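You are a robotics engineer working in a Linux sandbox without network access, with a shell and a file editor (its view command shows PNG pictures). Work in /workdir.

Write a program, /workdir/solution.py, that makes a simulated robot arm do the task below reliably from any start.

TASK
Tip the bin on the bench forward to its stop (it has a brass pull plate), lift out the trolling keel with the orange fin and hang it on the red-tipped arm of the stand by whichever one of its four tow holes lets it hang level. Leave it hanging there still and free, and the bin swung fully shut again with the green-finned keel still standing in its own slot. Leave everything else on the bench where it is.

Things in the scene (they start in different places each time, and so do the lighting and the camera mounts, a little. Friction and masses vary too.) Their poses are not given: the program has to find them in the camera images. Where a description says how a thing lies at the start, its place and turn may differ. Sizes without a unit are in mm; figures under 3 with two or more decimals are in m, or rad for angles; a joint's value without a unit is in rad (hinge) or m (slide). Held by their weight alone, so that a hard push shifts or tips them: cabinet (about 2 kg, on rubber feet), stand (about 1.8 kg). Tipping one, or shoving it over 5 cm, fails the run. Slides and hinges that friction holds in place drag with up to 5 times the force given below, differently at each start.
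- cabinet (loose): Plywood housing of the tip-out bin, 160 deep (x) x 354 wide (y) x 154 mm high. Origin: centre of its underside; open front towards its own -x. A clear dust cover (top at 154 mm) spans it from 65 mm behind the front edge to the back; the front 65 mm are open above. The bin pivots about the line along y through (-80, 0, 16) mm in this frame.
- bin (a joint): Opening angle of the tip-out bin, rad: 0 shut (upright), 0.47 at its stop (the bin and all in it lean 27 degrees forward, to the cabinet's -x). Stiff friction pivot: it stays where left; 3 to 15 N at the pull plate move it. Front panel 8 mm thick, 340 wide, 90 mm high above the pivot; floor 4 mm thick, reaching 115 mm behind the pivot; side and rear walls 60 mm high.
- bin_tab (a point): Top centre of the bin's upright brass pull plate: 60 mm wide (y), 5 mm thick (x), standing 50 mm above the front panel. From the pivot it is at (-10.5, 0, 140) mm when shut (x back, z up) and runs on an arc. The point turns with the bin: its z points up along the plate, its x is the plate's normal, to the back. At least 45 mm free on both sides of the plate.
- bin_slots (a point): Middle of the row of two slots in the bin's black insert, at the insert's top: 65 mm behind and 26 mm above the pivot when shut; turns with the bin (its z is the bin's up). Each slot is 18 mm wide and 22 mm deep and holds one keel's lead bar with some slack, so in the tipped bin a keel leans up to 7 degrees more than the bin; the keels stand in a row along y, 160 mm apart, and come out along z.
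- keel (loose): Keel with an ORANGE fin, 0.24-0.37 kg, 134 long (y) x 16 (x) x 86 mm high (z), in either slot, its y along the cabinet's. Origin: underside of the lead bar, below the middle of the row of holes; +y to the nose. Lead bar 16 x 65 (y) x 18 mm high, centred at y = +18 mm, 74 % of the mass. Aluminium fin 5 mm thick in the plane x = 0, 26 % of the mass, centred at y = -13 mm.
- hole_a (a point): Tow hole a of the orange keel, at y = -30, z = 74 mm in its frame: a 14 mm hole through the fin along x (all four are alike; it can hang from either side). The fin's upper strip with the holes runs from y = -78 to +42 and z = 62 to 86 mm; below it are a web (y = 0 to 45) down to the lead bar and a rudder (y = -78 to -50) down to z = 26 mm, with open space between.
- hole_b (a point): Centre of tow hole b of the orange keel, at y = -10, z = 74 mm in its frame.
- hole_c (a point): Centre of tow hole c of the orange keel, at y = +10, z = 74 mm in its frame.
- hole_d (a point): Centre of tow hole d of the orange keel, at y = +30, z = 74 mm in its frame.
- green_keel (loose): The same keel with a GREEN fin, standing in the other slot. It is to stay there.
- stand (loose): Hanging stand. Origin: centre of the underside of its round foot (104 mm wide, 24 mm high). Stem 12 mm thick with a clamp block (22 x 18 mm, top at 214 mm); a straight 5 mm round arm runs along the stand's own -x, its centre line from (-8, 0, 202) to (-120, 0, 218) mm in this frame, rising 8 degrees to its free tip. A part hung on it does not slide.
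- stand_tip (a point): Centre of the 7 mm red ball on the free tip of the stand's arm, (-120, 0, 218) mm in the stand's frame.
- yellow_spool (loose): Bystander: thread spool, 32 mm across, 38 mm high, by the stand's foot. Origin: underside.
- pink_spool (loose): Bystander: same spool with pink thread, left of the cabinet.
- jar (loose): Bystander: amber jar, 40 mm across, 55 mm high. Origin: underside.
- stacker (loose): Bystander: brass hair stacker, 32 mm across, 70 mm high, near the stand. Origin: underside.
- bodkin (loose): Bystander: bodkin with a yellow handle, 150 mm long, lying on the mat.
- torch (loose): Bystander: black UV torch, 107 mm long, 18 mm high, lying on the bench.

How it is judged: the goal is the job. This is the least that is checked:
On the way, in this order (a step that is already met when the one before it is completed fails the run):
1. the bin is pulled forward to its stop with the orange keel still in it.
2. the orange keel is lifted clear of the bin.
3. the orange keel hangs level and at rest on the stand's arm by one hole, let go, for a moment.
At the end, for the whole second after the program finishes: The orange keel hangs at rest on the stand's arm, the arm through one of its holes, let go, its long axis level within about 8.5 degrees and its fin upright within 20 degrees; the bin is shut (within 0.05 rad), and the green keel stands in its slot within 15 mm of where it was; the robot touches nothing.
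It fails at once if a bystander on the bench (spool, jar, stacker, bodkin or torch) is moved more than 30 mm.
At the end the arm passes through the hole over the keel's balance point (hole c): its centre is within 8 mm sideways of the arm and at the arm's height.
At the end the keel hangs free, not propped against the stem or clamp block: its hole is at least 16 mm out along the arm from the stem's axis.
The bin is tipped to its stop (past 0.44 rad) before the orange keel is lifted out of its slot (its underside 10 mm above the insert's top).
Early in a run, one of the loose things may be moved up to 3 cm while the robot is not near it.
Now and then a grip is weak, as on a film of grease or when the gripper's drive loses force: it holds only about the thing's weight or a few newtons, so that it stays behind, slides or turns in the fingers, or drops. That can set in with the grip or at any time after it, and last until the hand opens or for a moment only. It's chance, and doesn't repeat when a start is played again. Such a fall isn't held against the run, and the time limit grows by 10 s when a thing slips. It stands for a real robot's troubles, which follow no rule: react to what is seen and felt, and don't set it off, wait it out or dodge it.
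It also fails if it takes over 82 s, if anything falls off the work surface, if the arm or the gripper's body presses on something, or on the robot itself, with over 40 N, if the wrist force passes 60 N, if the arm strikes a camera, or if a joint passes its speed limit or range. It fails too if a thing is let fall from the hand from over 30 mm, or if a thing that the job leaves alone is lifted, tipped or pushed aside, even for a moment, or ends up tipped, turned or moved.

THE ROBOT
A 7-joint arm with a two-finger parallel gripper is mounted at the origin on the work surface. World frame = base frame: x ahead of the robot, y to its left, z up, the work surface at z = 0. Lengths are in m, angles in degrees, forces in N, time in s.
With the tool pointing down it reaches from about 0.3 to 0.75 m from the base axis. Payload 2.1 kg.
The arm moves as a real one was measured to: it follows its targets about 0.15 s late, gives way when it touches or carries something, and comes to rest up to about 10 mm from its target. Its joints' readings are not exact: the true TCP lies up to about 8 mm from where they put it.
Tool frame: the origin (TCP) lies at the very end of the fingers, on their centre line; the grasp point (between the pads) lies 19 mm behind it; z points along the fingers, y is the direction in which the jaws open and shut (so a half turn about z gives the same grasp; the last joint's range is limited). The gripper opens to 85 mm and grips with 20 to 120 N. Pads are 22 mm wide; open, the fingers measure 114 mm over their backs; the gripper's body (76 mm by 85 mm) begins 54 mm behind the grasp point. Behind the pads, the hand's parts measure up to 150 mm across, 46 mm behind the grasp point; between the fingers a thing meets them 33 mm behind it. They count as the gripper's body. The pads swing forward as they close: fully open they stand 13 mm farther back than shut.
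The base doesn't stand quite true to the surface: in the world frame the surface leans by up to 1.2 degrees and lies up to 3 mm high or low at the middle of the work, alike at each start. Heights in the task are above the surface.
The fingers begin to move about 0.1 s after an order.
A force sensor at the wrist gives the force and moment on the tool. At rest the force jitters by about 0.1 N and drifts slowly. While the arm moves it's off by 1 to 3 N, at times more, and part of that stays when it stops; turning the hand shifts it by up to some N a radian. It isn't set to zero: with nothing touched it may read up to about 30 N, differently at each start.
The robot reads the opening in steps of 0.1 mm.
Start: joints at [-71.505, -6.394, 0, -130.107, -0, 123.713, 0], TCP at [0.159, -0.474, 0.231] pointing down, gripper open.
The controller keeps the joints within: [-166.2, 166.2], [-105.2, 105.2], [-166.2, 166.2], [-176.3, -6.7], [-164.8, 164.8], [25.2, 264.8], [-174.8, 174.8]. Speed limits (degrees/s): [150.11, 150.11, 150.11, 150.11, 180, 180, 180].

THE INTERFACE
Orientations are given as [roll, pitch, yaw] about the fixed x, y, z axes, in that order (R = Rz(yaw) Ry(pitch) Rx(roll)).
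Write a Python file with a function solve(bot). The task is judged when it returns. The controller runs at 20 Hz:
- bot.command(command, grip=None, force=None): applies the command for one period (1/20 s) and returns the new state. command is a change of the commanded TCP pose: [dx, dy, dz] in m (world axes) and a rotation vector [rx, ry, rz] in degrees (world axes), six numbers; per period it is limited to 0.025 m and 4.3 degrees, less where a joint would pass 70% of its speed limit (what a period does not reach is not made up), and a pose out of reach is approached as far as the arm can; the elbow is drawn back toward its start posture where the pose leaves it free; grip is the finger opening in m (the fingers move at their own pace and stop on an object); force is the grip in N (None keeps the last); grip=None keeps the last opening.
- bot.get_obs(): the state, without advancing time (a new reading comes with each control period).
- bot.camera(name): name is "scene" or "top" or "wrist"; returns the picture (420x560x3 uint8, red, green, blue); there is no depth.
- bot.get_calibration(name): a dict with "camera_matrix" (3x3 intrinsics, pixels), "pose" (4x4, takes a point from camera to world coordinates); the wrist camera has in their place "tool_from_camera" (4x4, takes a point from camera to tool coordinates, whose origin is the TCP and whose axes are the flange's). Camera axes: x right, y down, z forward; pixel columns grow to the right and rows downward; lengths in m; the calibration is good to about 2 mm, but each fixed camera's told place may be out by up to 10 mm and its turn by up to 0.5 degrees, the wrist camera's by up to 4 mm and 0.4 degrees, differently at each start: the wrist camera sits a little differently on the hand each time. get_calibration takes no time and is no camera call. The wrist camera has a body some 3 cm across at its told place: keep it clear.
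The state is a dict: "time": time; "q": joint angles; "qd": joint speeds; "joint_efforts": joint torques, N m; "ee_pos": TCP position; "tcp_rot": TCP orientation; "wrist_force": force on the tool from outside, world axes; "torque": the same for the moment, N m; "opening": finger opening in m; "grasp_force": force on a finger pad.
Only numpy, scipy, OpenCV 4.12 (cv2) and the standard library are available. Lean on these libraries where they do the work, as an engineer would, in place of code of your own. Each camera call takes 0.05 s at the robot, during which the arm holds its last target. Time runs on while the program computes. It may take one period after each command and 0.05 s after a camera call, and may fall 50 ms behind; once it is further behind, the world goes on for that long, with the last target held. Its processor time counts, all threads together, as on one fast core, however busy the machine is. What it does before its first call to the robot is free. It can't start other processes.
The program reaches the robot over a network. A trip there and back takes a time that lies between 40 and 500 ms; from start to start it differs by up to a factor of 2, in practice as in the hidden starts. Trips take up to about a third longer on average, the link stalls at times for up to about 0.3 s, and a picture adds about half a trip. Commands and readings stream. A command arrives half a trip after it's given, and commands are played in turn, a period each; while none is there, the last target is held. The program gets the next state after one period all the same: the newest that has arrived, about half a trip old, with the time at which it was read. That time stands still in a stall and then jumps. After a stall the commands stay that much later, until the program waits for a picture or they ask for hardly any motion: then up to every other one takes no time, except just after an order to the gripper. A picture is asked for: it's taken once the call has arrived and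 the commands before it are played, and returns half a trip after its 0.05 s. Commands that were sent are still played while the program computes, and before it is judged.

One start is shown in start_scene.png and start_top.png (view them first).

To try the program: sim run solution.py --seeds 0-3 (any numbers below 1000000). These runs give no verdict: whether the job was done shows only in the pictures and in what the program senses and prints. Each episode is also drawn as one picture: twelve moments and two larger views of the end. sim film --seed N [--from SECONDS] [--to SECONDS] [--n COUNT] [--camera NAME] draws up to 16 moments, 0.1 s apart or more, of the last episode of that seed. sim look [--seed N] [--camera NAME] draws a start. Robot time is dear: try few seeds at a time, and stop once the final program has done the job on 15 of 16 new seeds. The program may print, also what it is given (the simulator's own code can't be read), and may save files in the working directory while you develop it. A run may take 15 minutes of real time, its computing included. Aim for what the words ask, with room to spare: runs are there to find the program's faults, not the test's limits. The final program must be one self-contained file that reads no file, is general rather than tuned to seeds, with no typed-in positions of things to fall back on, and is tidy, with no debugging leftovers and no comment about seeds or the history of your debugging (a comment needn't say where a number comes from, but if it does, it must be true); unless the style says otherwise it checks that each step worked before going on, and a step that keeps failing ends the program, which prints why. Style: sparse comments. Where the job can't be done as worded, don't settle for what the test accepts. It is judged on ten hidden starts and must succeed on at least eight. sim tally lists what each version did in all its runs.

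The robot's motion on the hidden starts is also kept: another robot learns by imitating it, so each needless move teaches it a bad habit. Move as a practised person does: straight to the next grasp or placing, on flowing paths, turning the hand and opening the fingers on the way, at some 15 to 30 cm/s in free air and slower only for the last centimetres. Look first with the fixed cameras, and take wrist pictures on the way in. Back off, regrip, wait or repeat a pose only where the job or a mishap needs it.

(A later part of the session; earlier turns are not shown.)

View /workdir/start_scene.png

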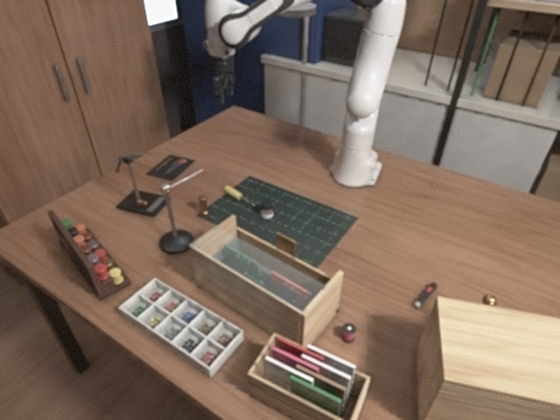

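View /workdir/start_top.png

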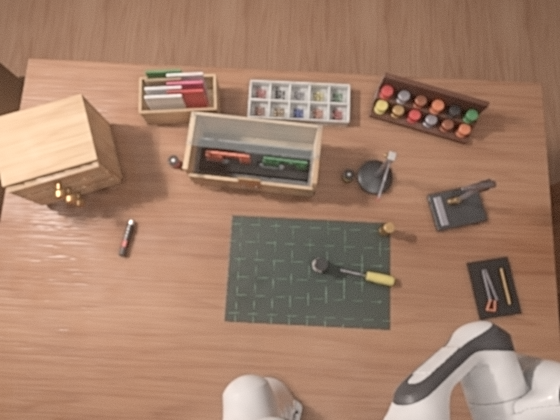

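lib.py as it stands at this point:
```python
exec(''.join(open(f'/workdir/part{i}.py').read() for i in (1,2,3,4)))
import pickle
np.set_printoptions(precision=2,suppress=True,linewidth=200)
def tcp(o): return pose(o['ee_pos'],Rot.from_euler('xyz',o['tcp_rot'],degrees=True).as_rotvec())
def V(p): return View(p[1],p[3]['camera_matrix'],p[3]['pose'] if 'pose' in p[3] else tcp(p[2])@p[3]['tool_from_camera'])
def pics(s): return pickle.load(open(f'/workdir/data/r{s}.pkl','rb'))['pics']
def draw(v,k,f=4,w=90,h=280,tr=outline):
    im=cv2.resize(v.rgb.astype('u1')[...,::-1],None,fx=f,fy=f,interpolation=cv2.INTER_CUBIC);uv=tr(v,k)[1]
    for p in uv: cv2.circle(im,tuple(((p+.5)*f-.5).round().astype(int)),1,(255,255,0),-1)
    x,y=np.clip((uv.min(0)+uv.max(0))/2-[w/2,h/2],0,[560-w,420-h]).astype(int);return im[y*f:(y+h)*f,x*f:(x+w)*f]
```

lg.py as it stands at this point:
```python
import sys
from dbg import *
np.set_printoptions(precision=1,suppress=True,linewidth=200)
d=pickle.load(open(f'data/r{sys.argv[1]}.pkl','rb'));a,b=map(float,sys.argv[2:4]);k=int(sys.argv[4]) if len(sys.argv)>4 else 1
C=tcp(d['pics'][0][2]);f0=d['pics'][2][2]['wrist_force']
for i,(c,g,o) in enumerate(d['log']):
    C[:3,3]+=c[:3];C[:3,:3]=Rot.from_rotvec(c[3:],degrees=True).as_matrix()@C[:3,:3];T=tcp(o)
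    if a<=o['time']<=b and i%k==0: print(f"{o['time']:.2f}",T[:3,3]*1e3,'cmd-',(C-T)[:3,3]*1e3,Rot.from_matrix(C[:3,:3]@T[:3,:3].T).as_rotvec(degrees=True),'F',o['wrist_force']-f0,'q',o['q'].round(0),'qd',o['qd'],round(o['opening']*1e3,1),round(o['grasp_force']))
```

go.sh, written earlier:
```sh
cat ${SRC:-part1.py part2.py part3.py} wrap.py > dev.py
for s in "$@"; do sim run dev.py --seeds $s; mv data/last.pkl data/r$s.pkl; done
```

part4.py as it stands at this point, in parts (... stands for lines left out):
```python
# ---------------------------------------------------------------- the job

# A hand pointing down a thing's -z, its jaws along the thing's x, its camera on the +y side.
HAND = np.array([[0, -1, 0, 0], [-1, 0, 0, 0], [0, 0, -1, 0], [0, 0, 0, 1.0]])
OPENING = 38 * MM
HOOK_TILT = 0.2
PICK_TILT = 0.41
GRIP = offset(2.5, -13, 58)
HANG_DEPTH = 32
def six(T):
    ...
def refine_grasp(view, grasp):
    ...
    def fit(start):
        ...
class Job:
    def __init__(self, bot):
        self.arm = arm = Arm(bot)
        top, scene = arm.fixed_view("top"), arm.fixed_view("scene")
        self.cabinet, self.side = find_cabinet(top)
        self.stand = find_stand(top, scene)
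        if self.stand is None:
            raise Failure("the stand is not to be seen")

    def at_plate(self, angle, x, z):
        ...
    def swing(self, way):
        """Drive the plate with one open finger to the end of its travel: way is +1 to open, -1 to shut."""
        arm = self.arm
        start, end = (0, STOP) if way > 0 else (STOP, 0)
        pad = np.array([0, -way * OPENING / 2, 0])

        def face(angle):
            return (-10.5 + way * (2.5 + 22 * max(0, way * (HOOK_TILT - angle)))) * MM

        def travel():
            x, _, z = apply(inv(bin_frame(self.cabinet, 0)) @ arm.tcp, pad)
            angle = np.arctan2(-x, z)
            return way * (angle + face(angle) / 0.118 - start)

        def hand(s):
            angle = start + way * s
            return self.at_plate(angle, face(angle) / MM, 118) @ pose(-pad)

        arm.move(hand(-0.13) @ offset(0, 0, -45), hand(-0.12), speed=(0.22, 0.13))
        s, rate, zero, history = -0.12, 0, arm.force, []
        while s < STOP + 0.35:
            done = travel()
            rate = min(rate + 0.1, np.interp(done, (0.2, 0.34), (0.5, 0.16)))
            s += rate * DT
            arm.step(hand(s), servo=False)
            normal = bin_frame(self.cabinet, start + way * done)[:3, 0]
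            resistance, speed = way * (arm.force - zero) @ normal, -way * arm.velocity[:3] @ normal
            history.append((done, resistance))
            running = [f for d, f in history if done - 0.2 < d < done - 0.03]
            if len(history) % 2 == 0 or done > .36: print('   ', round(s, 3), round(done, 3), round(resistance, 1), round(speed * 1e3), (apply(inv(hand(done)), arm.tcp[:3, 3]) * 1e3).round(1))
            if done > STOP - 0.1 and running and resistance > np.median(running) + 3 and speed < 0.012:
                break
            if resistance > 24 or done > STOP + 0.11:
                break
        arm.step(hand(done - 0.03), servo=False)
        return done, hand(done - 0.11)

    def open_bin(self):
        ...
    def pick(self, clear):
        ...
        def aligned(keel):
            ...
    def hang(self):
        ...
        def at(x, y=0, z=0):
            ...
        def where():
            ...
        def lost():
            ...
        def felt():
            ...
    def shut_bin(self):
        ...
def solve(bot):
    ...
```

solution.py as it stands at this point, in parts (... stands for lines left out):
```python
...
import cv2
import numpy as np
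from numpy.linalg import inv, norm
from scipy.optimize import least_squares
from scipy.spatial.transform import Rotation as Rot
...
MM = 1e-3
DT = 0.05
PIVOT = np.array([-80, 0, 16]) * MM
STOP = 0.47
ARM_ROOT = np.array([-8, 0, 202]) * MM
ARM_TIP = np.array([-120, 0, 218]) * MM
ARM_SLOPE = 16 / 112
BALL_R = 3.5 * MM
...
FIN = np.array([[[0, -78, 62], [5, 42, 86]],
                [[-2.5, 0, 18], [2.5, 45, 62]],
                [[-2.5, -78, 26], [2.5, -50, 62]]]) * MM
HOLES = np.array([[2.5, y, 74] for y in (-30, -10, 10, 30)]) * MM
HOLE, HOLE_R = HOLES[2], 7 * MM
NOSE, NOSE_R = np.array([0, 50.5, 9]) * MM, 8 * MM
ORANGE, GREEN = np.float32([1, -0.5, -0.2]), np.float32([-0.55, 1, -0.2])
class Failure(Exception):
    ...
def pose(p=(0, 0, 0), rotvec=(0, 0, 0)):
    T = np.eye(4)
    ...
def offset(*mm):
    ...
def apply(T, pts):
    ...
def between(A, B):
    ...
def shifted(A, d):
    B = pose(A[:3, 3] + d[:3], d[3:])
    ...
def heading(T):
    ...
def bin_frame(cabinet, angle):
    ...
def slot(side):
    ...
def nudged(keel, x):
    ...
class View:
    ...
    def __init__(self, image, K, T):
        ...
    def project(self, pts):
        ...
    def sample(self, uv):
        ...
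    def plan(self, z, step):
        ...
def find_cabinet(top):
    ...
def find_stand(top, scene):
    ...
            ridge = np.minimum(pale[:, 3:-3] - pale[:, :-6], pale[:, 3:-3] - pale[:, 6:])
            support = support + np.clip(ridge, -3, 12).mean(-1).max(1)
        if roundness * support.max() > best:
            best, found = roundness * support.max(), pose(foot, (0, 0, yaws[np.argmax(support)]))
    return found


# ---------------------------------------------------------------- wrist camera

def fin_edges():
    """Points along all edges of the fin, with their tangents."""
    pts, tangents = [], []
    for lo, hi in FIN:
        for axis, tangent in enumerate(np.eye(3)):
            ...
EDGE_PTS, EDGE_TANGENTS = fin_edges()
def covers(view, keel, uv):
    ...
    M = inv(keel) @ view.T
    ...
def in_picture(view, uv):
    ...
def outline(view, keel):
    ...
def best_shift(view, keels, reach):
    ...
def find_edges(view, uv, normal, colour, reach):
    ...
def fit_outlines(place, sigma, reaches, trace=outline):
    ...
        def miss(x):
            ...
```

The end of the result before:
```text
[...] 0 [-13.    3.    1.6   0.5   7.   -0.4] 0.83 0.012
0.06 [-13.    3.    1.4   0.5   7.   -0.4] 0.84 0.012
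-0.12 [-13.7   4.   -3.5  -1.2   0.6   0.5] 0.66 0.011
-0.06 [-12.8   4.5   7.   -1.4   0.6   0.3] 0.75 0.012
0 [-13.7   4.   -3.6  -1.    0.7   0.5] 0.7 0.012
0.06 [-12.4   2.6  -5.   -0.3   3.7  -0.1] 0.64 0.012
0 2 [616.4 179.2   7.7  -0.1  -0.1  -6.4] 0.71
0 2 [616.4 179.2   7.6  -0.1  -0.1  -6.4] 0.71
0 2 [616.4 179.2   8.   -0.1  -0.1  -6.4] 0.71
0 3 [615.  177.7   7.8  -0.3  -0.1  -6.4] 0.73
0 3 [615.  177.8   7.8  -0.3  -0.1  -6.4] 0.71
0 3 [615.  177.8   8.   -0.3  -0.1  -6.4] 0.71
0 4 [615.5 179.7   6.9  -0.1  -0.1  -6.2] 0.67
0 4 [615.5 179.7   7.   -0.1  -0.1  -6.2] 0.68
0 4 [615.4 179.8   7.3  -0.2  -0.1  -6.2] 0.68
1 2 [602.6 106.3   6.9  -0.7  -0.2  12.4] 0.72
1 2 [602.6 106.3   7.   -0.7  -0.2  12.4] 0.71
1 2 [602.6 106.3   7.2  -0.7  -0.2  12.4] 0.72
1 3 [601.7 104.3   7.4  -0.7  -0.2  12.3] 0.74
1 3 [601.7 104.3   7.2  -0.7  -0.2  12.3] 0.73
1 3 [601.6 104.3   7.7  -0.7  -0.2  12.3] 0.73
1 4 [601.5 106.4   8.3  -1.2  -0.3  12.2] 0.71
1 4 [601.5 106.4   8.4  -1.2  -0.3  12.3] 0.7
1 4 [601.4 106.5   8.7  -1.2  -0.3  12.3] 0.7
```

```bash
cd /workdir; sim film --seed 2 --from 6.6 --to 10.2 --n 16 --camera wrist; python3 - <<'E'
from lib import *
P=pics(2)
z=lambda im:cv2.resize(im[140:260,170:350,::-1],None,fx=5,fy=5,interpolation=cv2.INTER_CUBIC)
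y=lambda im:cv2.resize(im[180:320,200:380,::-1],None,fx=5,fy=5,interpolation=cv2.INTER_CUBIC)
cv2.imwrite('t.png',np.vstack([np.hstack([z(P[0][1]),z(P[5][1])]),np.hstack([y(P[1][1]),y(P[6][1])])]))
for i in(3,4): print(six(V(P[i]).T),P[i][2]['tcp_rot'])
E
```

View /workdir/t.png

```text
picture: /workdir/pics/part_2_2.png
[368.7  33.4 305.6 157.7 -18.5  34.1] [-154.37   -0.27  -99.94]
[431.1  45.5 290.8 157.5 -19.9  33.4] [-154.69   -0.25 -100.96]
```

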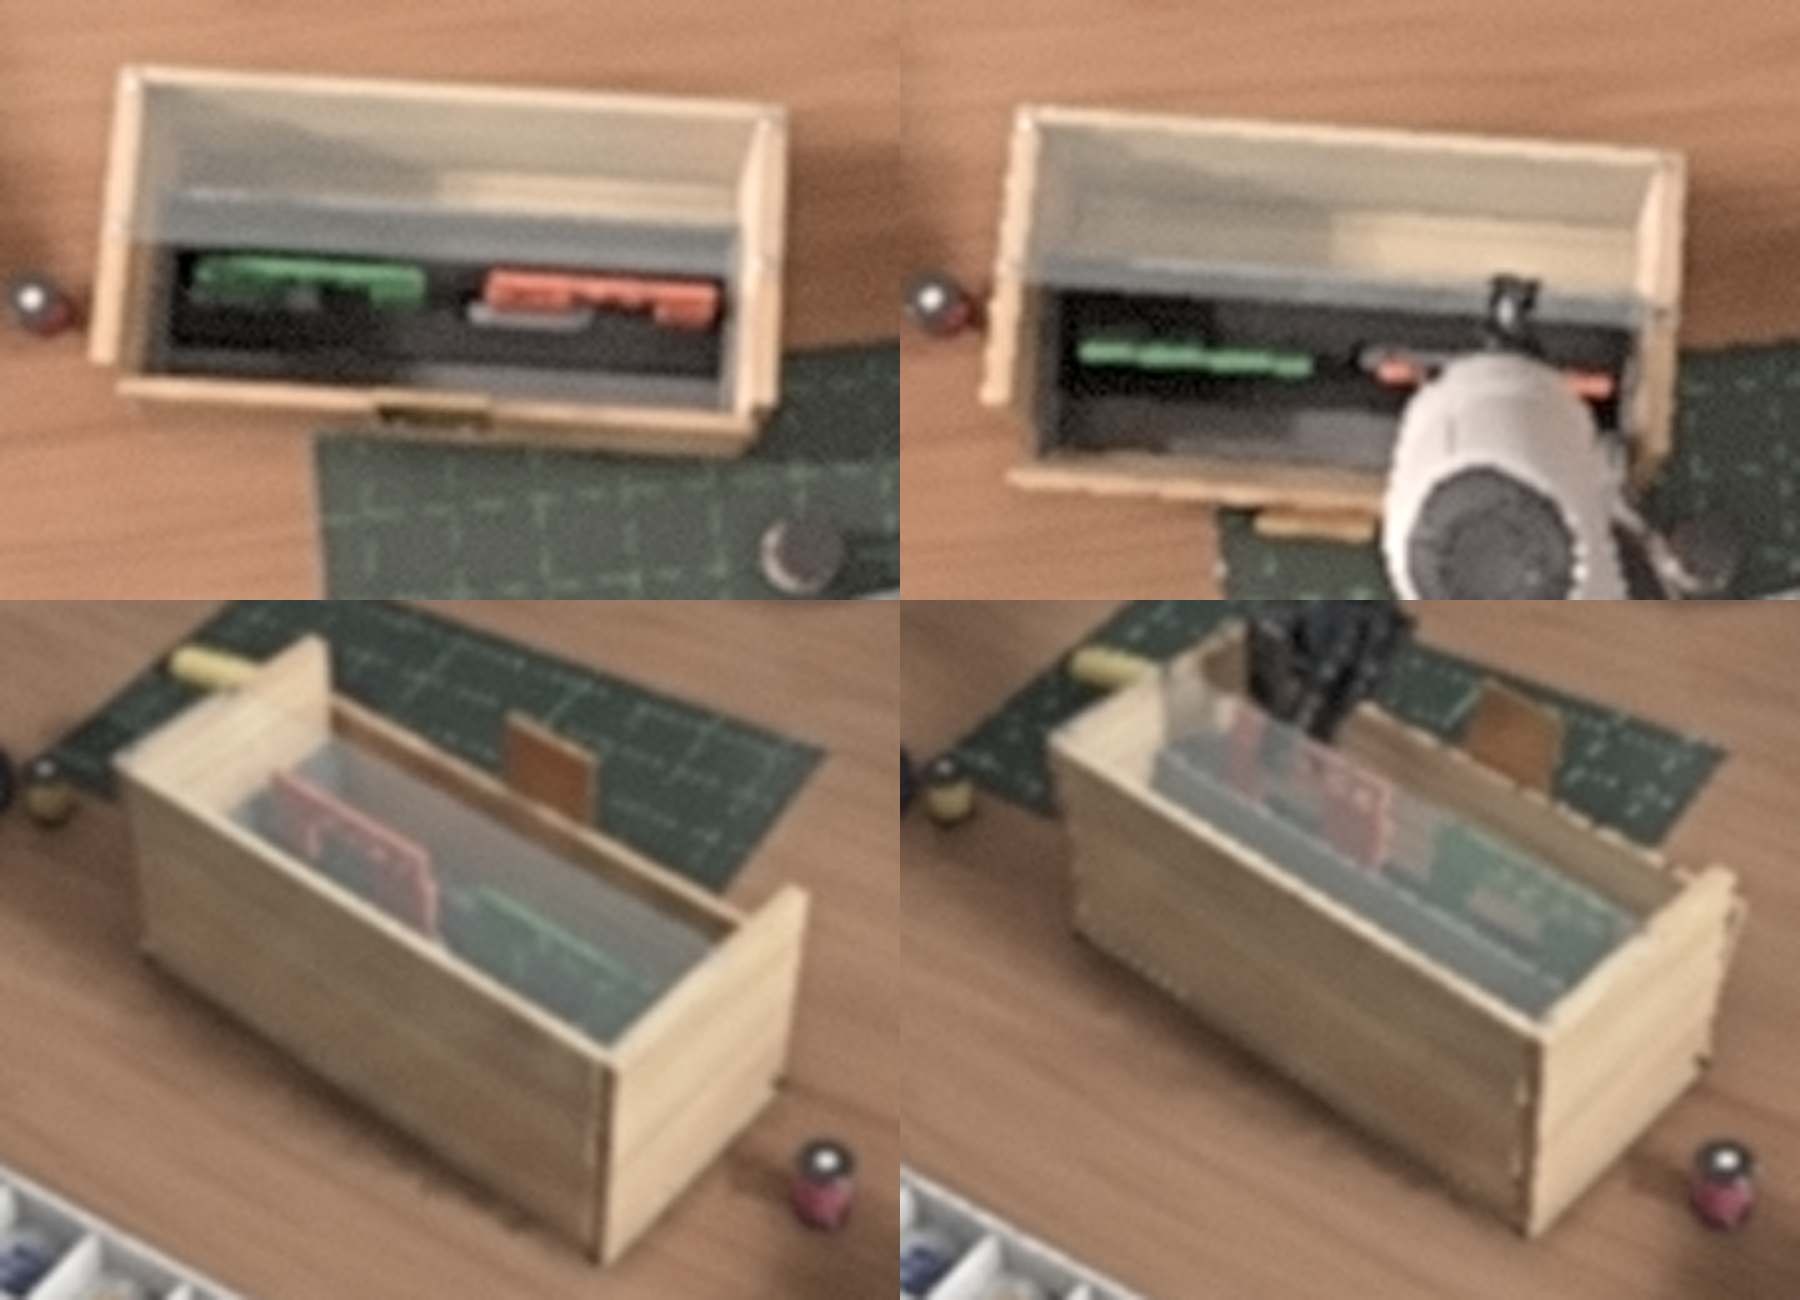

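```bash
cd /workdir; sim film --seed 2 --from 4.6 --to 7.6 --n 16 --camera top; python3 lg.py 2 4.5 7.3 2 | cut -c1-110; python3 - <<'E'
import cv2,glob,os,numpy as np
f=max(glob.glob('/workdir/pics/part*'),key=os.path.getmtime);im=cv2.imread(f);print(f,im.shape)
h,w=im.shape[0]//4,im.shape[1]//4
T=[cv2.resize(im[r*h+80:r*h+140,c*w+90:c*w+190],None,fx=4.5,fy=4.5,interpolation=cv2.INTER_CUBIC) for r in range(4) for c in range(4)]
for t in T: cv2.line(t,(0,40),(450,40),(255,255,0))
cv2.imwrite('/workdir/t.png',np.vstack([np.hstack(T[i:i+4]) for i in range(0,16,4)]))
E
```

View /workdir/t.png

```text
picture: /workdir/pics/part_3_2.png
4.53 [470.7  50.6 130.9] cmd- [-14.5   1.6   0.3] [ 0.2 -1.3 -0.1] F [-0.1  0.5  0.9] q [ -25.   -8.   33. -15
4.62 [463.8  50.7 126.9] cmd- [-14.6   2.8   2.3] [ 0.3 -1.7 -0.1] F [ 0.2 -0.5  0.5] q [ -23.   -9.   32. -15
4.72 [460.6  51.  125.5] cmd- [-18.3   3.7   1.9] [ 0.2 -1.3 -0.2] F [ 9.1 -1.2 -3. ] q [ -22.   -9.   30. -15
4.83 [459.2  51.6 125.2] cmd- [-23.4   4.2   0.5] [ 0.  -0.8 -0.2] F [10.8 -2.1 -1.2] q [ -20.   -9.   29. -15
4.92 [456.2  52.6 125. ] cmd- [-26.    4.3  -1.4] [-0.  -0.5 -0.4] F [11.  -2.8 -0.3] q [ -19.  -10.   28. -15
5.03 [451.5  53.9 124.8] cmd- [-26.3   4.   -2.8] [ 0.2 -0.4 -1.3] F [11.1 -2.4  0.6] q [ -18.  -10.   27. -15
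5.12 [446.4  55.3 124.6] cmd- [-26.2   3.5  -4.6] [ 0.3 -0.2 -1.9] F [11.3 -2.4  1.5] q [ -17.  -11.   26. -15
5.22 [441.8  56.4 124.3] cmd- [-26.6   3.2  -6.8] [ 0.2  0.  -1.4] F [11.7 -2.   2.3] q [ -16.  -12.   26. -15
5.33 [437.8  57.4 124.1] cmd- [-27.5   3.2  -9.3] [-0.2  0.3 -0.6] F [11.9 -1.8  4.1] q [ -15.  -13.   26. -16
5.42 [433.9  58.  123.4] cmd- [-28.3   3.4 -11.7] [-0.4  0.6 -0.1] F [11.  -2.1  6.6] q [ -14.  -13.   25. -16
5.53 [430.   58.7 122.8] cmd- [-28.5   3.6 -13.9] [-0.2  0.8 -0.4] F [10.  -2.7  8.6] q [ -14.  -14.   25. -16
5.62 [426.1  59.3 121.9] cmd- [-27.6   3.8 -15.3] [ 0.   1.1 -0.6] F [ 9.9 -2.6 10.7] q [ -14.  -15.   25. -16
5.72 [422.6  59.9 121.1] cmd- [-26.3   3.9 -16.2] [ 0.1  1.4 -0.7] F [ 9.6 -2.8 12.3] q [ -13.  -15.   25. -16
5.83 [419.9  60.4 120.4] cmd- [-25.4   4.1 -17.5] [ 0.3  1.7 -0.7] F [ 8.9 -2.5 13. ] q [ -13.  -15.   25. -16
5.92 [417.8  60.7 119.8] cmd- [-25.5   4.4 -19.6] [ 0.3  2.1 -0.7] F [ 8.  -2.8 14.5] q [ -13.  -16.   25. -16
6.03 [415.9  61.2 118.7] cmd- [-26.1   4.6 -21.9] [ 0.4  2.5 -0.7] F [ 8.2 -2.  14.6] q [ -13.  -16.   25. -16
6.12 [413.6  61.6 116.9] cmd- [-25.3   4.5 -21.8] [ 0.4  2.4 -0.7] F [ 8.5 -1.4 14.1] q [ -12.  -16.   25. -16
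6.22 [410.5  62.2 114.5] cmd- [-23.5   4.3 -20.7] [ 0.5  2.2 -0.7] F [ 8.1 -0.9 13. ] q [ -12.  -16.   25. -16
6.32 [407.9  62.5 112.6] cmd- [-22.2   4.2 -20.1] [ 0.5  2.  -0.7] F [ 8.1 -0.6 12.5] q [ -12.  -16.   25. -16
6.42 [406.2  62.9 111.2] cmd- [-21.8   4.1 -20.1] [ 0.4  2.1 -0.7] F [ 8.2 -0.8 12.8] q [ -12.  -16.   25. -16
6.53 [405.7  63.  110.7] cmd- [-22.5   4.2 -20.9] [ 0.4  2.2 -0.6] F [ 8.5 -1.  13.1] q [ -12.  -16.   25. -16
6.62 [405.2  63.1 110.2] cmd- [-23.3   4.3 -21.8] [ 0.4  2.4 -0.6] F [ 8.5 -1.5 13.7] q [ -12.  -16.   26. -16
6.72 [404.8  63.2 109.7] cmd- [-24.    4.4 -22.7] [ 0.3  2.5 -0.5] F [ 9.  -1.5 14.1] q [ -12.  -16.   26. -16
6.83 [404.3  63.4 109.2] cmd- [-24.7   4.4 -23.6] [ 0.3  2.7 -0.5] F [ 9.3 -2.1 14.9] q [ -12.  -16.   26. -16
6.92 [403.8  63.6 108.7] cmd- [-25.3   4.5 -24.5] [ 0.3  2.9 -0.5] F [ 9.1 -2.5 15.8] q [ -12.  -16.   26. -16
7.03 [403.1  63.8 108.1] cmd- [-25.8   4.5 -25.4] [ 0.2  3.  -0.5] F [ 8.9 -2.7 16.1] q [ -12.  -16.   26. -16
7.12 [402.2  64.1 107.3] cmd- [-9.8  2.2 -7.3] [-0.3  3.7 -0.1] F [ 8.9 -3.1 16.7] q [ -12.  -16.   26. -168. 
7.22 [401.8  64.4 106.9] cmd- [ 5.3  0.7 17.1] [-1.1  3.6  1.3] F [ 5.2 -3.8 11.1] q [ -12.  -16.   26. -169. 
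/workdir/pics/part_3_2.png (900, 1200, 3)
```

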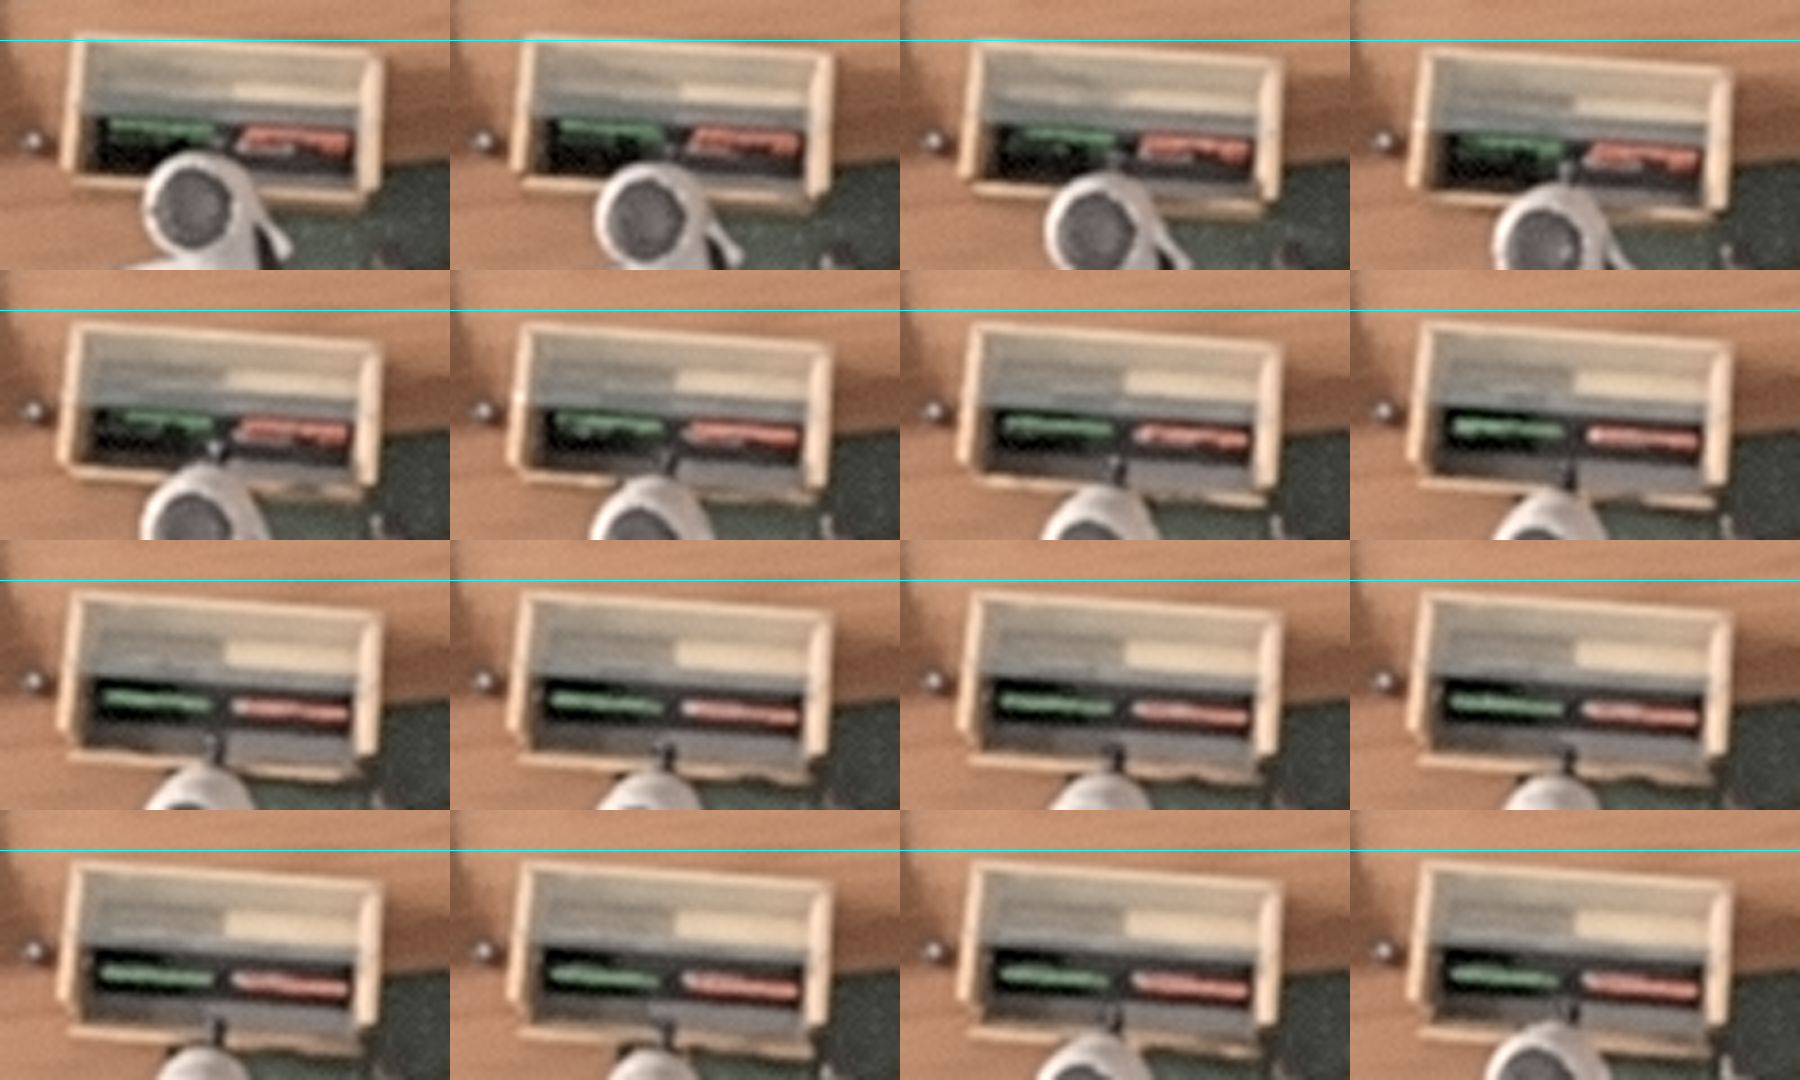

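```bash
cd /workdir; python3 - <<'E'
s=open('part1.py').read()
s=s.replace("# ---------------------------------------------------------------- wrist camera",'''def cabinet_slide(before, now, cabinet):
    """How far the cabinet has slid along its x between two top pictures, from its rear corners, or None."""
    slides = []
    for y in (-150, 150):
        x, y = np.meshgrid(np.arange(-10, 144), y + np.arange(-50, 51), indexing="ij")
        grid = apply(cabinet, np.stack([x, y, np.full_like(x, 154)], -1) * MM)
        old, new = (cv2.Sobel(cv2.blur(view.sample(view.project(grid))[..., 1], (5, 5)), -1, 0, 1) for view in (before, now))
        _, match, _, (_, row) = cv2.minMaxLoc(cv2.matchTemplate(new, old[55:-55, 12:-12], cv2.TM_CCOEFF_NORMED))
        if match > 0.75:
            slides.append((row - 55) * MM)
    return np.mean(slides) if slides else None


# ---------------------------------------------------------------- wrist camera''')
open('part1.py','w').write(s)
E
cat > part4.py <<'E'
# ---------------------------------------------------------------- the job

# A hand pointing down a thing's -z, its jaws along the thing's x, its camera on the +y side.
HAND = np.array([[0, -1, 0, 0], [-1, 0, 0, 0], [0, 0, -1, 0], [0, 0, 0, 1.0]])
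PLATE_OPENING, KEEL_OPENING = 38 * MM, 28 * MM
PLATE_TOP, HOOK_DEPTH = 140 * MM, 19 * MM
PICK_TILT = 0.43
GRIP, GRIP_FORCE = offset(2.5, -13, 75), 80
HANG_DEPTH = 32


def six(T):
    return np.r_[T[:3, 3] * 1e3, Rot.from_matrix(T[:3, :3]).as_rotvec(degrees=True)].round(1)


def refine_grasp(view, grasp):
    """The keel's pose in the hand, from a view in the tool frame, or None."""
    sigma = [.003, .003, .004, .04, .012, .012]
    found, share = refine_keel(view, [grasp], 18, sigma, held_outline)
    moved = between(grasp @ pose(HOLE), found @ pose(HOLE))
    print('  held', round(share, 2), (moved * np.repeat([1e3, 57.3], 3)).round(1), six(found @ pose(HOLE))[:3])
    if share > 0.6 and (np.abs(moved[[0, 2, 4]]) < [4 * MM, 4 * MM, 0.04]).all():
        sight = apply(found, HOLE) - view.T[:3, 3]
        return pose(-0.5 * moved[2] * sight / sight[2]) @ found
    guesses = [pose((0, 0, drop)) @ grasp @ GRIP @ pose(rotvec=(-turn, 0, 0)) @ inv(GRIP)
               for turn in np.arange(-0.08, 0.7, 0.08) for drop in (0, 0.007, 0.014)]
    found, share = refine_keel(view, guesses, 18, sigma, held_outline)
    print('  slipped', round(share, 2), six(inv(grasp @ pose(HOLE)) @ found @ pose(HOLE)))
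    return found if share > 0.5 else None


class Job:
    def __init__(self, bot):
        self.arm = arm = Arm(bot)
        top, scene = arm.fixed_view("top"), arm.fixed_view("scene")
        self.cabinet, self.side = find_cabinet(top)
        self.stand = find_stand(top, scene)
        if self.stand is None:
            raise Failure("the stand is not to be seen")

    def locate_cabinet(self):
        arm = self.arm
        arm.move(bin_frame(self.cabinet, 0) @ offset(-15, 0, 215) @ pose(rotvec=(0, -0.2, 0)) @ HAND,
                 grip=PLATE_OPENING, speed=0.25, arch=0.035)
        self.top = arm.fixed_view("top")
        arm.settle(0.01, 0.03)
        c0 = self.cabinet
        self.cabinet, share = refine_cabinet(arm.look(), self.cabinet, self.side)
        print('cab', six(self.cabinet), self.side, six(inv(c0) @ self.cabinet), round(share, 2))
        self.placed, self.slide = self.cabinet, 0

    def follow_cabinet(self):
        """Update the cabinet's pose in case it has slid. Returns the change."""
        slide = cabinet_slide(self.top, self.arm.fixed_view("top"), self.placed)
        print('      slide', slide)
        if slide is None:
            return 0
        if abs(slide) > 42 * MM:
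            raise Failure("the bin's pivot is so stiff that the cabinet slides instead")
        change, self.slide, self.cabinet = slide - self.slide, slide, self.placed @ pose((slide, 0, 0))
        return change

    def swing(self, way):
        """Drive the plate with one open finger to the end of its travel: way is +1 to open, -1 to shut.
        Returns a hand pose just clear of the plate."""
        arm = self.arm
        start, tilt = (0, 0.2) if way > 0 else (STOP, 0.03)
        face, pad = (-10.5 + 2.5 * way) * MM, np.array([0, -way * PLATE_OPENING / 2, 0])

        def hand(travel, press=0.0):
            angle = start + way * travel
            tip = face + way * HOOK_DEPTH * max(0, way * (tilt - angle)), 0, PLATE_TOP - HOOK_DEPTH - press
            return bin_frame(self.cabinet, angle) @ pose(tip, (0, angle - tilt, 0)) @ HAND @ pose(-pad)

        def travel():
            pts = apply(inv(bin_frame(self.cabinet, 0)) @ arm.tcp, pad - np.arange(40)[:, None] * [0, 0, MM])
            x, _, z = pts[np.hypot(pts[:, 0], pts[:, 2]) <= max(PLATE_TOP, np.hypot(*pts[0, ::2]))].T
            return np.max(way * (np.arctan2(-x, z) + face / np.hypot(x, z) - start))

        arm.move(hand(-0.11, -0.05), hand(-0.11), speed=(0.24, 0.13), grip=PLATE_OPENING)
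        arm.settle(0.01, 0.05)
        s, rate, zero, history, checked = -0.11, 0, arm.force, [], (0, 0)
        done, resistance, press = travel(), 0, 0
        for i in range(200):
            rate = min(rate + 0.1, np.interp(done, (0.22, 0.36), (0.5, 0.18)))
            s += rate * DT
            # Leaning on the plate as hard as it resists keeps the cabinet from sliding.
            lean = 1 if way > 0 else np.interp(done, (0.05, 0.35), (0, 1))
            press += 0.6 * (np.clip(1.3 * MM * lean * resistance, 0, 0.02) - press)
            arm.step(hand(s, press), servo=False)
            done = travel()
            normal = bin_frame(self.cabinet, start + way * done)[:3, 0]
            resistance, speed = way * (arm.force - zero) @ normal, -way * arm.velocity[:3] @ normal
            history.append((done, resistance))
            running = [f for d, f in history if done - 0.2 < d < done - 0.03]
            if i % 3 == 0 or done > .44: print('   ', round(s, 3), round(done, 3), round(resistance, 1), round(speed * 1e3), ((arm.force - zero) @ self.cabinet[:3, :3]).round(1), (apply(inv(hand(done)), arm.tcp[:3, 3]) * 1e3).round(1))
            stalled = done > STOP - 0.08 and running and resistance > np.median(running) + 2.5 and speed < 0.008
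            if stalled or done > STOP + 0.1 or (resistance > 7.5 and i > checked[0] + 9):
                slid = -way * self.follow_cabinet() / PLATE_TOP if resistance > 6 else 0
                s, done = s - slid, travel()
                dragging = slid > 0.012 and done - checked[1] < 0.4 * slid
                if done > STOP + 0.1 or (done > STOP - 0.06 and (dragging or (stalled and slid < 0.015))):
                    break
                checked = i, done
            if resistance > 26:
                raise Failure("the bin is jammed")
        else:
            raise Failure("the bin does not reach the end of its travel")
        print('swung', round(done, 3), round(np.median([f for d, f in history if .1 < d < .35]), 1), round(resistance, 1), self.slide)
        return hand(min(done, STOP + 0.03) - 0.09)

    def pick(self, clear):
        arm = self.arm
        B = bin_frame(self.cabinet, STOP)
        keel = B @ slot(self.side)
        # Rolling the hand in the fin's plane keeps the wrist from lining up with the forearm.
        bearing = np.arctan2(keel[1, 3], keel[0, 3]) - heading(self.cabinet)
        roll = max(0, np.interp(norm(keel[:2, 3]), (0.56, 0.7), (0.36, 0.2)) - 0.39 * abs(np.sin(bearing)))
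        grip = GRIP @ pose(rotvec=(-np.copysign(roll, bearing), 0, 0)) @ offset(0, 0, -13) @ HAND

        def hand(keel, x, z):
            lean = np.arctan2(*(inv(keel) @ bin_frame(self.cabinet, PICK_TILT))[[0, 2], 2])
            return keel @ offset(*HOLE / MM) @ pose(rotvec=(0, lean, 0)) @ offset(x, 0, z) @ pose(-HOLE) @ grip

        arm.move(clear, offset(0, 20 * self.side, 40) @ clear, hand(keel, -10, 70), speed=(0.3, 0.2, 0.22), blend=(0, 0.5, 0.45),
                 grip=PLATE_OPENING)
        arm.settle(0.01, 0.02)
        k0 = keel
        guesses = [keel @ pose(rotvec=(0, lean, 0)) for lean in (-0.12, -0.07, -0.02, 0.04)]
        keel, share = refine_keel(arm.look(), guesses, 45, [.005, .005, .004, .012, .04, .02])
        print('keel', six(inv(k0) @ keel), round(share, 2), 'roll', round(np.copysign(roll, bearing), 2))
        # The fingers turn the keel about its foot into their own plane.
        keel = keel @ pose(rotvec=(0, np.arctan2(*(inv(keel) @ bin_frame(self.cabinet, PICK_TILT))[[0, 2], 2]), 0))
        arm.move(hand(keel, 0, 35), hand(keel, 0, 0), speed=(0.15, 0.12), blend=0.7, grip=KEEL_OPENING)
        arm.settle(0.004, 0.025, 0.4)
        f0 = arm.force
        print('at', six(inv(arm.ref) @ arm.tcp), arm.obs['q'].round())
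        arm.step(arm.ref, 0, GRIP_FORCE)
        stand = find_stand(arm.fixed_view("top"), arm.fixed_view("scene"))
        print('stand', six(self.stand), stand is not None and six(inv(self.stand) @ stand))
        if stand is not None:
            self.stand = stand
        opening = arm.fingers(0, GRIP_FORCE)
        error = between(inv(grip), inv(arm.tcp) @ keel)
        self.grasp = shifted(inv(grip), error * [1, 0, 1, 0, 1, 0])
        print('grasp', opening, (arm.force - f0).round(1), (error * np.repeat([1e3, 57], 3)).round(1))
        self.out = shifted(arm.tcp, np.r_[B[:3, 2] * 0.06, 0, 0, 0])

    def hang(self):
        arm = self.arm
        ball, yaw = apply(self.stand, ARM_TIP) + [0, 0, self.cabinet[2, 3]], heading(self.stand)

        def at(x, y=0, z=0):
            return pose(ball, (0, 0, yaw)) @ offset(x, y, z - ARM_SLOPE * x) @ pose(-HOLE) @ inv(self.grasp)

        def where():
            x, y, z = apply(inv(pose(ball, (0, 0, yaw))) @ arm.tcp @ self.grasp, HOLE) / MM
            return np.array([x, y, z + ARM_SLOPE * x])

        def lost():
            return arm.obs["opening"] < 1.5 * MM

        above = self.cabinet @ offset(-85, 75 * self.side + 11, 180) @ inv(self.grasp)
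        if not arm.move(self.out, above, at(-75, 80, 25), at(-75, 0, 4), speed=(0.12, 0.22, 0.26, 0.2),
                        blend=(0, 0.55, 0.4, 0.7), stop=lost):
            raise Failure("lost")
        seen = []
        for x in (-24, None):
            arm.settle(0.01, 0.012)
            view = arm.look()
            held = View(view.rgb, view.K, arm.camera["tool_from_camera"])
            held.last_row = 250
            self.grasp = refine_grasp(held, self.grasp)
            uv = find_ball(view, ball, 40 if seen else 130)
            seen.append((view, uv))
            ball = triangulate(seen, ball)
            yaw = arm_heading(view, ball, yaw)
            print('ball', (ball * 1e3).round(1), round(np.degrees(yaw), 1), [(v.project(ball) - u).round(1) for v, u in seen], where().round(1))
            if x:
                arm.move(at(x), speed=0.12)
        zero = arm.force
        axis = pose(rotvec=(0, 0, yaw))[:3, 0]
        x, z, rate = where()[0], 0, 0
        rest = between(at(x), arm.ref)
        for i in range(160):
            depth, *aside = where()
            f = arm.force - zero
            if i % 3 == 0: print('   ', where().round(1), f.round(1))
            if f @ axis < -2.5 or (f[2] > 1.6 and depth > 20) or z < -12:
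                break
            wanted = np.interp(norm(aside) - 0.25 * max(0, -10 - x), (1.2, 2.5), (30, 0)) if x < -4 else 50
            rate = min(rate + 6, max(rate - 12, wanted), 5 * (HANG_DEPTH - x))
            x, rest = x + rate * DT, rest * 0.7
            z -= 20 * DT * (x > HANG_DEPTH - 6)
            arm.step(shifted(at(x, 0, z), rest), servo=z > -3)
        print('seat', where().round(1), (arm.force - zero).round(1))
        if where()[0] < 15:
            raise Failure("blocked")
        keel = arm.tcp @ self.grasp
        arm.step(arm.ref, KEEL_OPENING, servo=False)
        for _ in range(20):
            if arm.obs["opening"] > 12 * MM:
                break
            arm.step(arm.ref, servo=False)
        arm.move(offset(0, 0, 55) @ arm.ref, grip=PLATE_OPENING)
        view = arm.look()
        found, share = refine_keel(view, [keel], 40, [.004, .004, .003, .08, .1, .1])
        print('hung', six(inv(keel @ pose(HOLE)) @ found @ pose(HOLE)), round(share, 2), six(found)[3:])

    def shut_bin(self):
        clear = self.swing(-1)
        self.arm.move(clear, offset(0, 0, 65) @ clear, speed=(0.3, 0.18))


def solve(bot):
    job = Job(bot)
    job.locate_cabinet()
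    job.pick(job.swing(+1))
    job.hang()
    job.shut_bin()
    job.arm.settle(.01, .02)
    job.arm.look()
    job.follow_cabinet()
E
bash go.sh 2
```

```text
seed 2: ran (28.34 s, 0.57 s of it while the program computed)
  peaks (forces smoothed over 0.04 s; joint_speed as a share of its limit): {'wrist_N': 19.39, 'joint_speed': 0.36}
  printed:
    cab [566.4  31.7   5.2  -0.3  -0.2 -10.3] -1 [ 2.5 -6.6  5.2 -0.3 -0.2 -1.3] 0.64
        -0.105 -0.096 -0.1 3 [-0.1 -0.2  0.2] [0.9 0.3 3.6]
        -0.06 -0.096 0.3 0 [ 0.4 -0.4  0.7] [0.3 0.2 3.4]
        0.015 -0.083 1.3 35 [1.3 0.1 0.2] [0.1 0.2 2.5]
        0.09 -0.022 0.3 76 [ 0.3 -0.6  0.1] [0.9 0.4 2.4]
        0.165 0.052 6.1 25 [ 6.3 -0.5 -3.5] [0.7 0.3 1.8]
          slide -0.003
        0.219 0.07 9.6 3 [ 9.8 -0.  -1.9] [ 0.3 -0.3  1.7]
        0.294 0.074 7.5 -1 [ 6.7 -2.7 11. ] [-0.  -0.6  2.8]
        0.369 0.085 13.3 40 [12.7 -1.6  7. ] [-0.3 -0.9  3.2]
          slide -0.0075
        0.411 0.111 11.9 12 [10.2 -2.7 15.6] [-0.7 -1.5  5.4]
        0.486 0.128 13.0 41 [11.6 -1.9 11.7] [-0.9 -1.5  6.1]
        0.561 0.195 11.8 69 [ 9.2 -2.5 14.5] [-0.6 -1.5  5.9]
        0.634 0.269 11.7 68 [ 8.7 -1.1 12.7] [-0.5 -0.4  6.4]
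          slide -0.0075
        0.678 0.339 13.3 9 [ 9.1 -1.2 14.3] [-0.8 -0.9  7.7]
        0.71 0.356 14.4 23 [ 9.1 -0.4 16.7] [-0.9 -1.2  8.8]
        0.738 0.39 13.8 23 [ 8.  -0.8 17. ] [-1.4 -2.1 11.8]
          slide -0.006500000000000001
        0.763 0.441 14.2 16 [ 8.1 -1.1 16.1] [-2.1 -3.2 14. ]
        0.772 0.448 13.7 10 [ 6.6 -1.6 17.8] [-2.1 -3.3 14. ]
        0.781 0.451 13.9 2 [ 7.  -1.5 17.6] [-2.1 -3.3 14.1]
        0.79 0.452 13.9 2 [ 7.6 -0.9 16.1] [-2.1 -3.3 14.1]
        0.799 0.454 14.1 8 [ 6.8 -1.2 18. ] [-2.1 -3.4 14.2]
        0.808 0.459 14.2 16 [ 6.9 -1.5 18. ] [-2.1 -3.5 14.4]
        0.817 0.467 14.4 17 [ 7.2 -1.3 17.7] [-2.2 -3.7 14.7]
        0.826 0.477 14.5 22 [ 7.1 -0.9 17.9] [-2.2 -3.9 15. ]
        0.835 0.487 14.5 23 [ 7.4 -0.9 17.1] [-2.3 -4.2 15.3]
        0.844 0.497 14.3 20 [ 6.4 -1.2 18.2] [-2.3 -4.4 15.6]
          slide -0.006500000000000001
        0.853 0.529 13.9 17 [ 6.  -0.7 17.3] [-2.5 -5.3 16.6]
        0.862 0.537 13.7 12 [ 5.2 -1.3 17.9] [-2.5 -5.5 16.9]
        0.871 0.541 14.4 3 [ 5.4 -1.5 19. ] [-2.5 -5.7 17.1]
        0.88 0.542 14.7 0 [ 5.9 -1.1 18.7] [-2.6 -5.7 17.2]
        0.889 0.542 15.0 3 [ 6.2 -1.3 18.8] [-2.6 -5.7 17.1]
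        0.898 0.545 15.0 8 [ 6.1 -1.  18.9] [-2.6 -5.7 17.1]
        0.907 0.549 15.1 11 [ 5.7 -0.9 19.5] [-2.6 -5.8 17.1]
        0.916 0.556 15.2 15 [ 5.8 -0.9 19.6] [-2.6 -6.  17.2]
        0.925 0.564 15.3 20 [ 5.9 -1.1 19.4] [-2.6 -6.2 17.4]
        0.934 0.573 14.9 23 [ 5.9 -0.7 18.2] [-2.7 -6.5 17.8]
          slide -0.009500000000000001
        0.921 0.582 14.9 18 [ 5.9 -0.8 18.2] [-2.9 -7.9 20.9]
          slide -0.0125
    swung 0.557 12.4 14.9 -0.0125
    keel [-1.   1.7 -1.  -0.1 -1.9  0.6] 0.97 roll 0.31
    at [-4.1  1.6  3.  -1.  -0.4 -0.1] [ -29.    0.   28. -149.  -65.  156.  162.]
    stand [ 568.  -359.     0.     0.     0.     7.5] [0.  0.  0.  0.  0.  1.5]
    grasp 0.003458 [-0.3  0.  -2.5] [ 0.8 -2.1 -2.9  1.   0.2 -0.1]
      held 0.8 [ 0.9 -1.4  3.4  0.2  3.8 -0.3] [-20.8  -1.4 -18.6]
      slipped 0.89 [ 1.4 -0.1 -4.9 -6.2 -0.1  0.2]
    ball [ 443.7 -388.   223.1] 8.0 [array([ 0., -0.])] [-65.7   6.    1.7]
      held 0.87 [ 0.7  0.1 -0.   0.1 -0.7  0.1] [-22.3  -1.3 -17.4]
    ball [ 442.6 -386.9  224.8] 8.6 [array([-0. , -0.1]), array([0., 0.])] [-23.3  -1.4  -0.5]
        [-23.3  -1.4  -0.5] [0. 0. 0.]
        [-23.8  -1.8  -0.6] [-0.3 -0.   0.1]
        [-22.8  -1.1   0. ] [-0.1 -0.  -0. ]
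        [-19.8   0.7   0.9] [-0.2 -0.4 -0.3]
        [-15.6   2.5   2.2] [-0.3  0.1  0.3]
        [-11.7   3.1   2.3] [-0.2 -0.3  0.4]
        [-10.5   2.6   0.9] [ 0.2 -0.   0.1]
        [-11.1   1.3   0. ] [0.2 0.1 0.1]
        [-11.1   0.1  -0.1] [-0.2  0.2  0.4]
        [-8.6 -0.4  0.2] [-0.6 -0.2  0.1]
        [-3.5 -0.3  0.3] [0.  0.2 0.2]
        [ 3.3 -0.5  0.2] [-0.3  0.1 -0.1]
        [ 5.8 -0.7  0.1] [-0.2  0.3 -0.2]
        [16.4 -1.7 -0.6] [ 0.3  0.1 -0.1]
        [18.1 -2.6 -0.7] [-0.7 -0.2 -0.1]
        [24.7 -1.8  0.2] [ 0.  -0.4  0.2]
        [30.3 -1.  -1.8] [0.3 0.  0.2]
        [32.  -1.8 -5.6] [ 0.1 -0.2  0.2]
    seat [32.  -1.8 -5.6] [ 0.1 -0.2  0.2]
    hung [ 2.9  1.2  1.9 -1.7 -1.8 -0.9] 0.69 [-1.5 -2.   7.7]
        -0.105 -0.087 0.0 4 [-0.1  0.3  0.1] [1.1 0.7 5.2]
        -0.06 -0.08 -0.4 10 [-0.   0.8  0.8] [1.1 0.5 5.5]
        0.015 -0.07 0.1 18 [-0.5  0.6  0.5] [0.3 0.5 5.3]
        0.09 -0.047 4.3 7 [-3.5  0.9 -2.6] [0.7 0.6 2.8]
        0.165 -0.022 5.1 59 [-4.   1.1 -3.4] [1.1 0.5 1.3]
        0.24 0.053 5.1 78 [-4.1  1.  -3.3] [1.3 0.3 0.9]
        0.315 0.134 4.4 71 [-3.8  1.5 -2.6] [1.4 0.2 1.2]
        0.39 0.21 5.2 73 [-4.8  1.3 -2. ] [1.2 0.1 2. ]
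        0.458 0.29 4.1 73 [-4.1  1.3 -0.5] [1.1 0.2 2.7]
        0.5 0.368 4.7 70 [-4.8  0.3  0.9] [0.9 0.2 3.2]
        0.527 0.423 8.8 -4 [-9.1  1.7  6.2] [0.9 0.2 3.6]
          slide -0.014
    swung 0.434 4.6 8.8 -0.014
          slide -0.014
seed 2 drawn, picture: /workdir/pics/film_20_2.png
1 run
```

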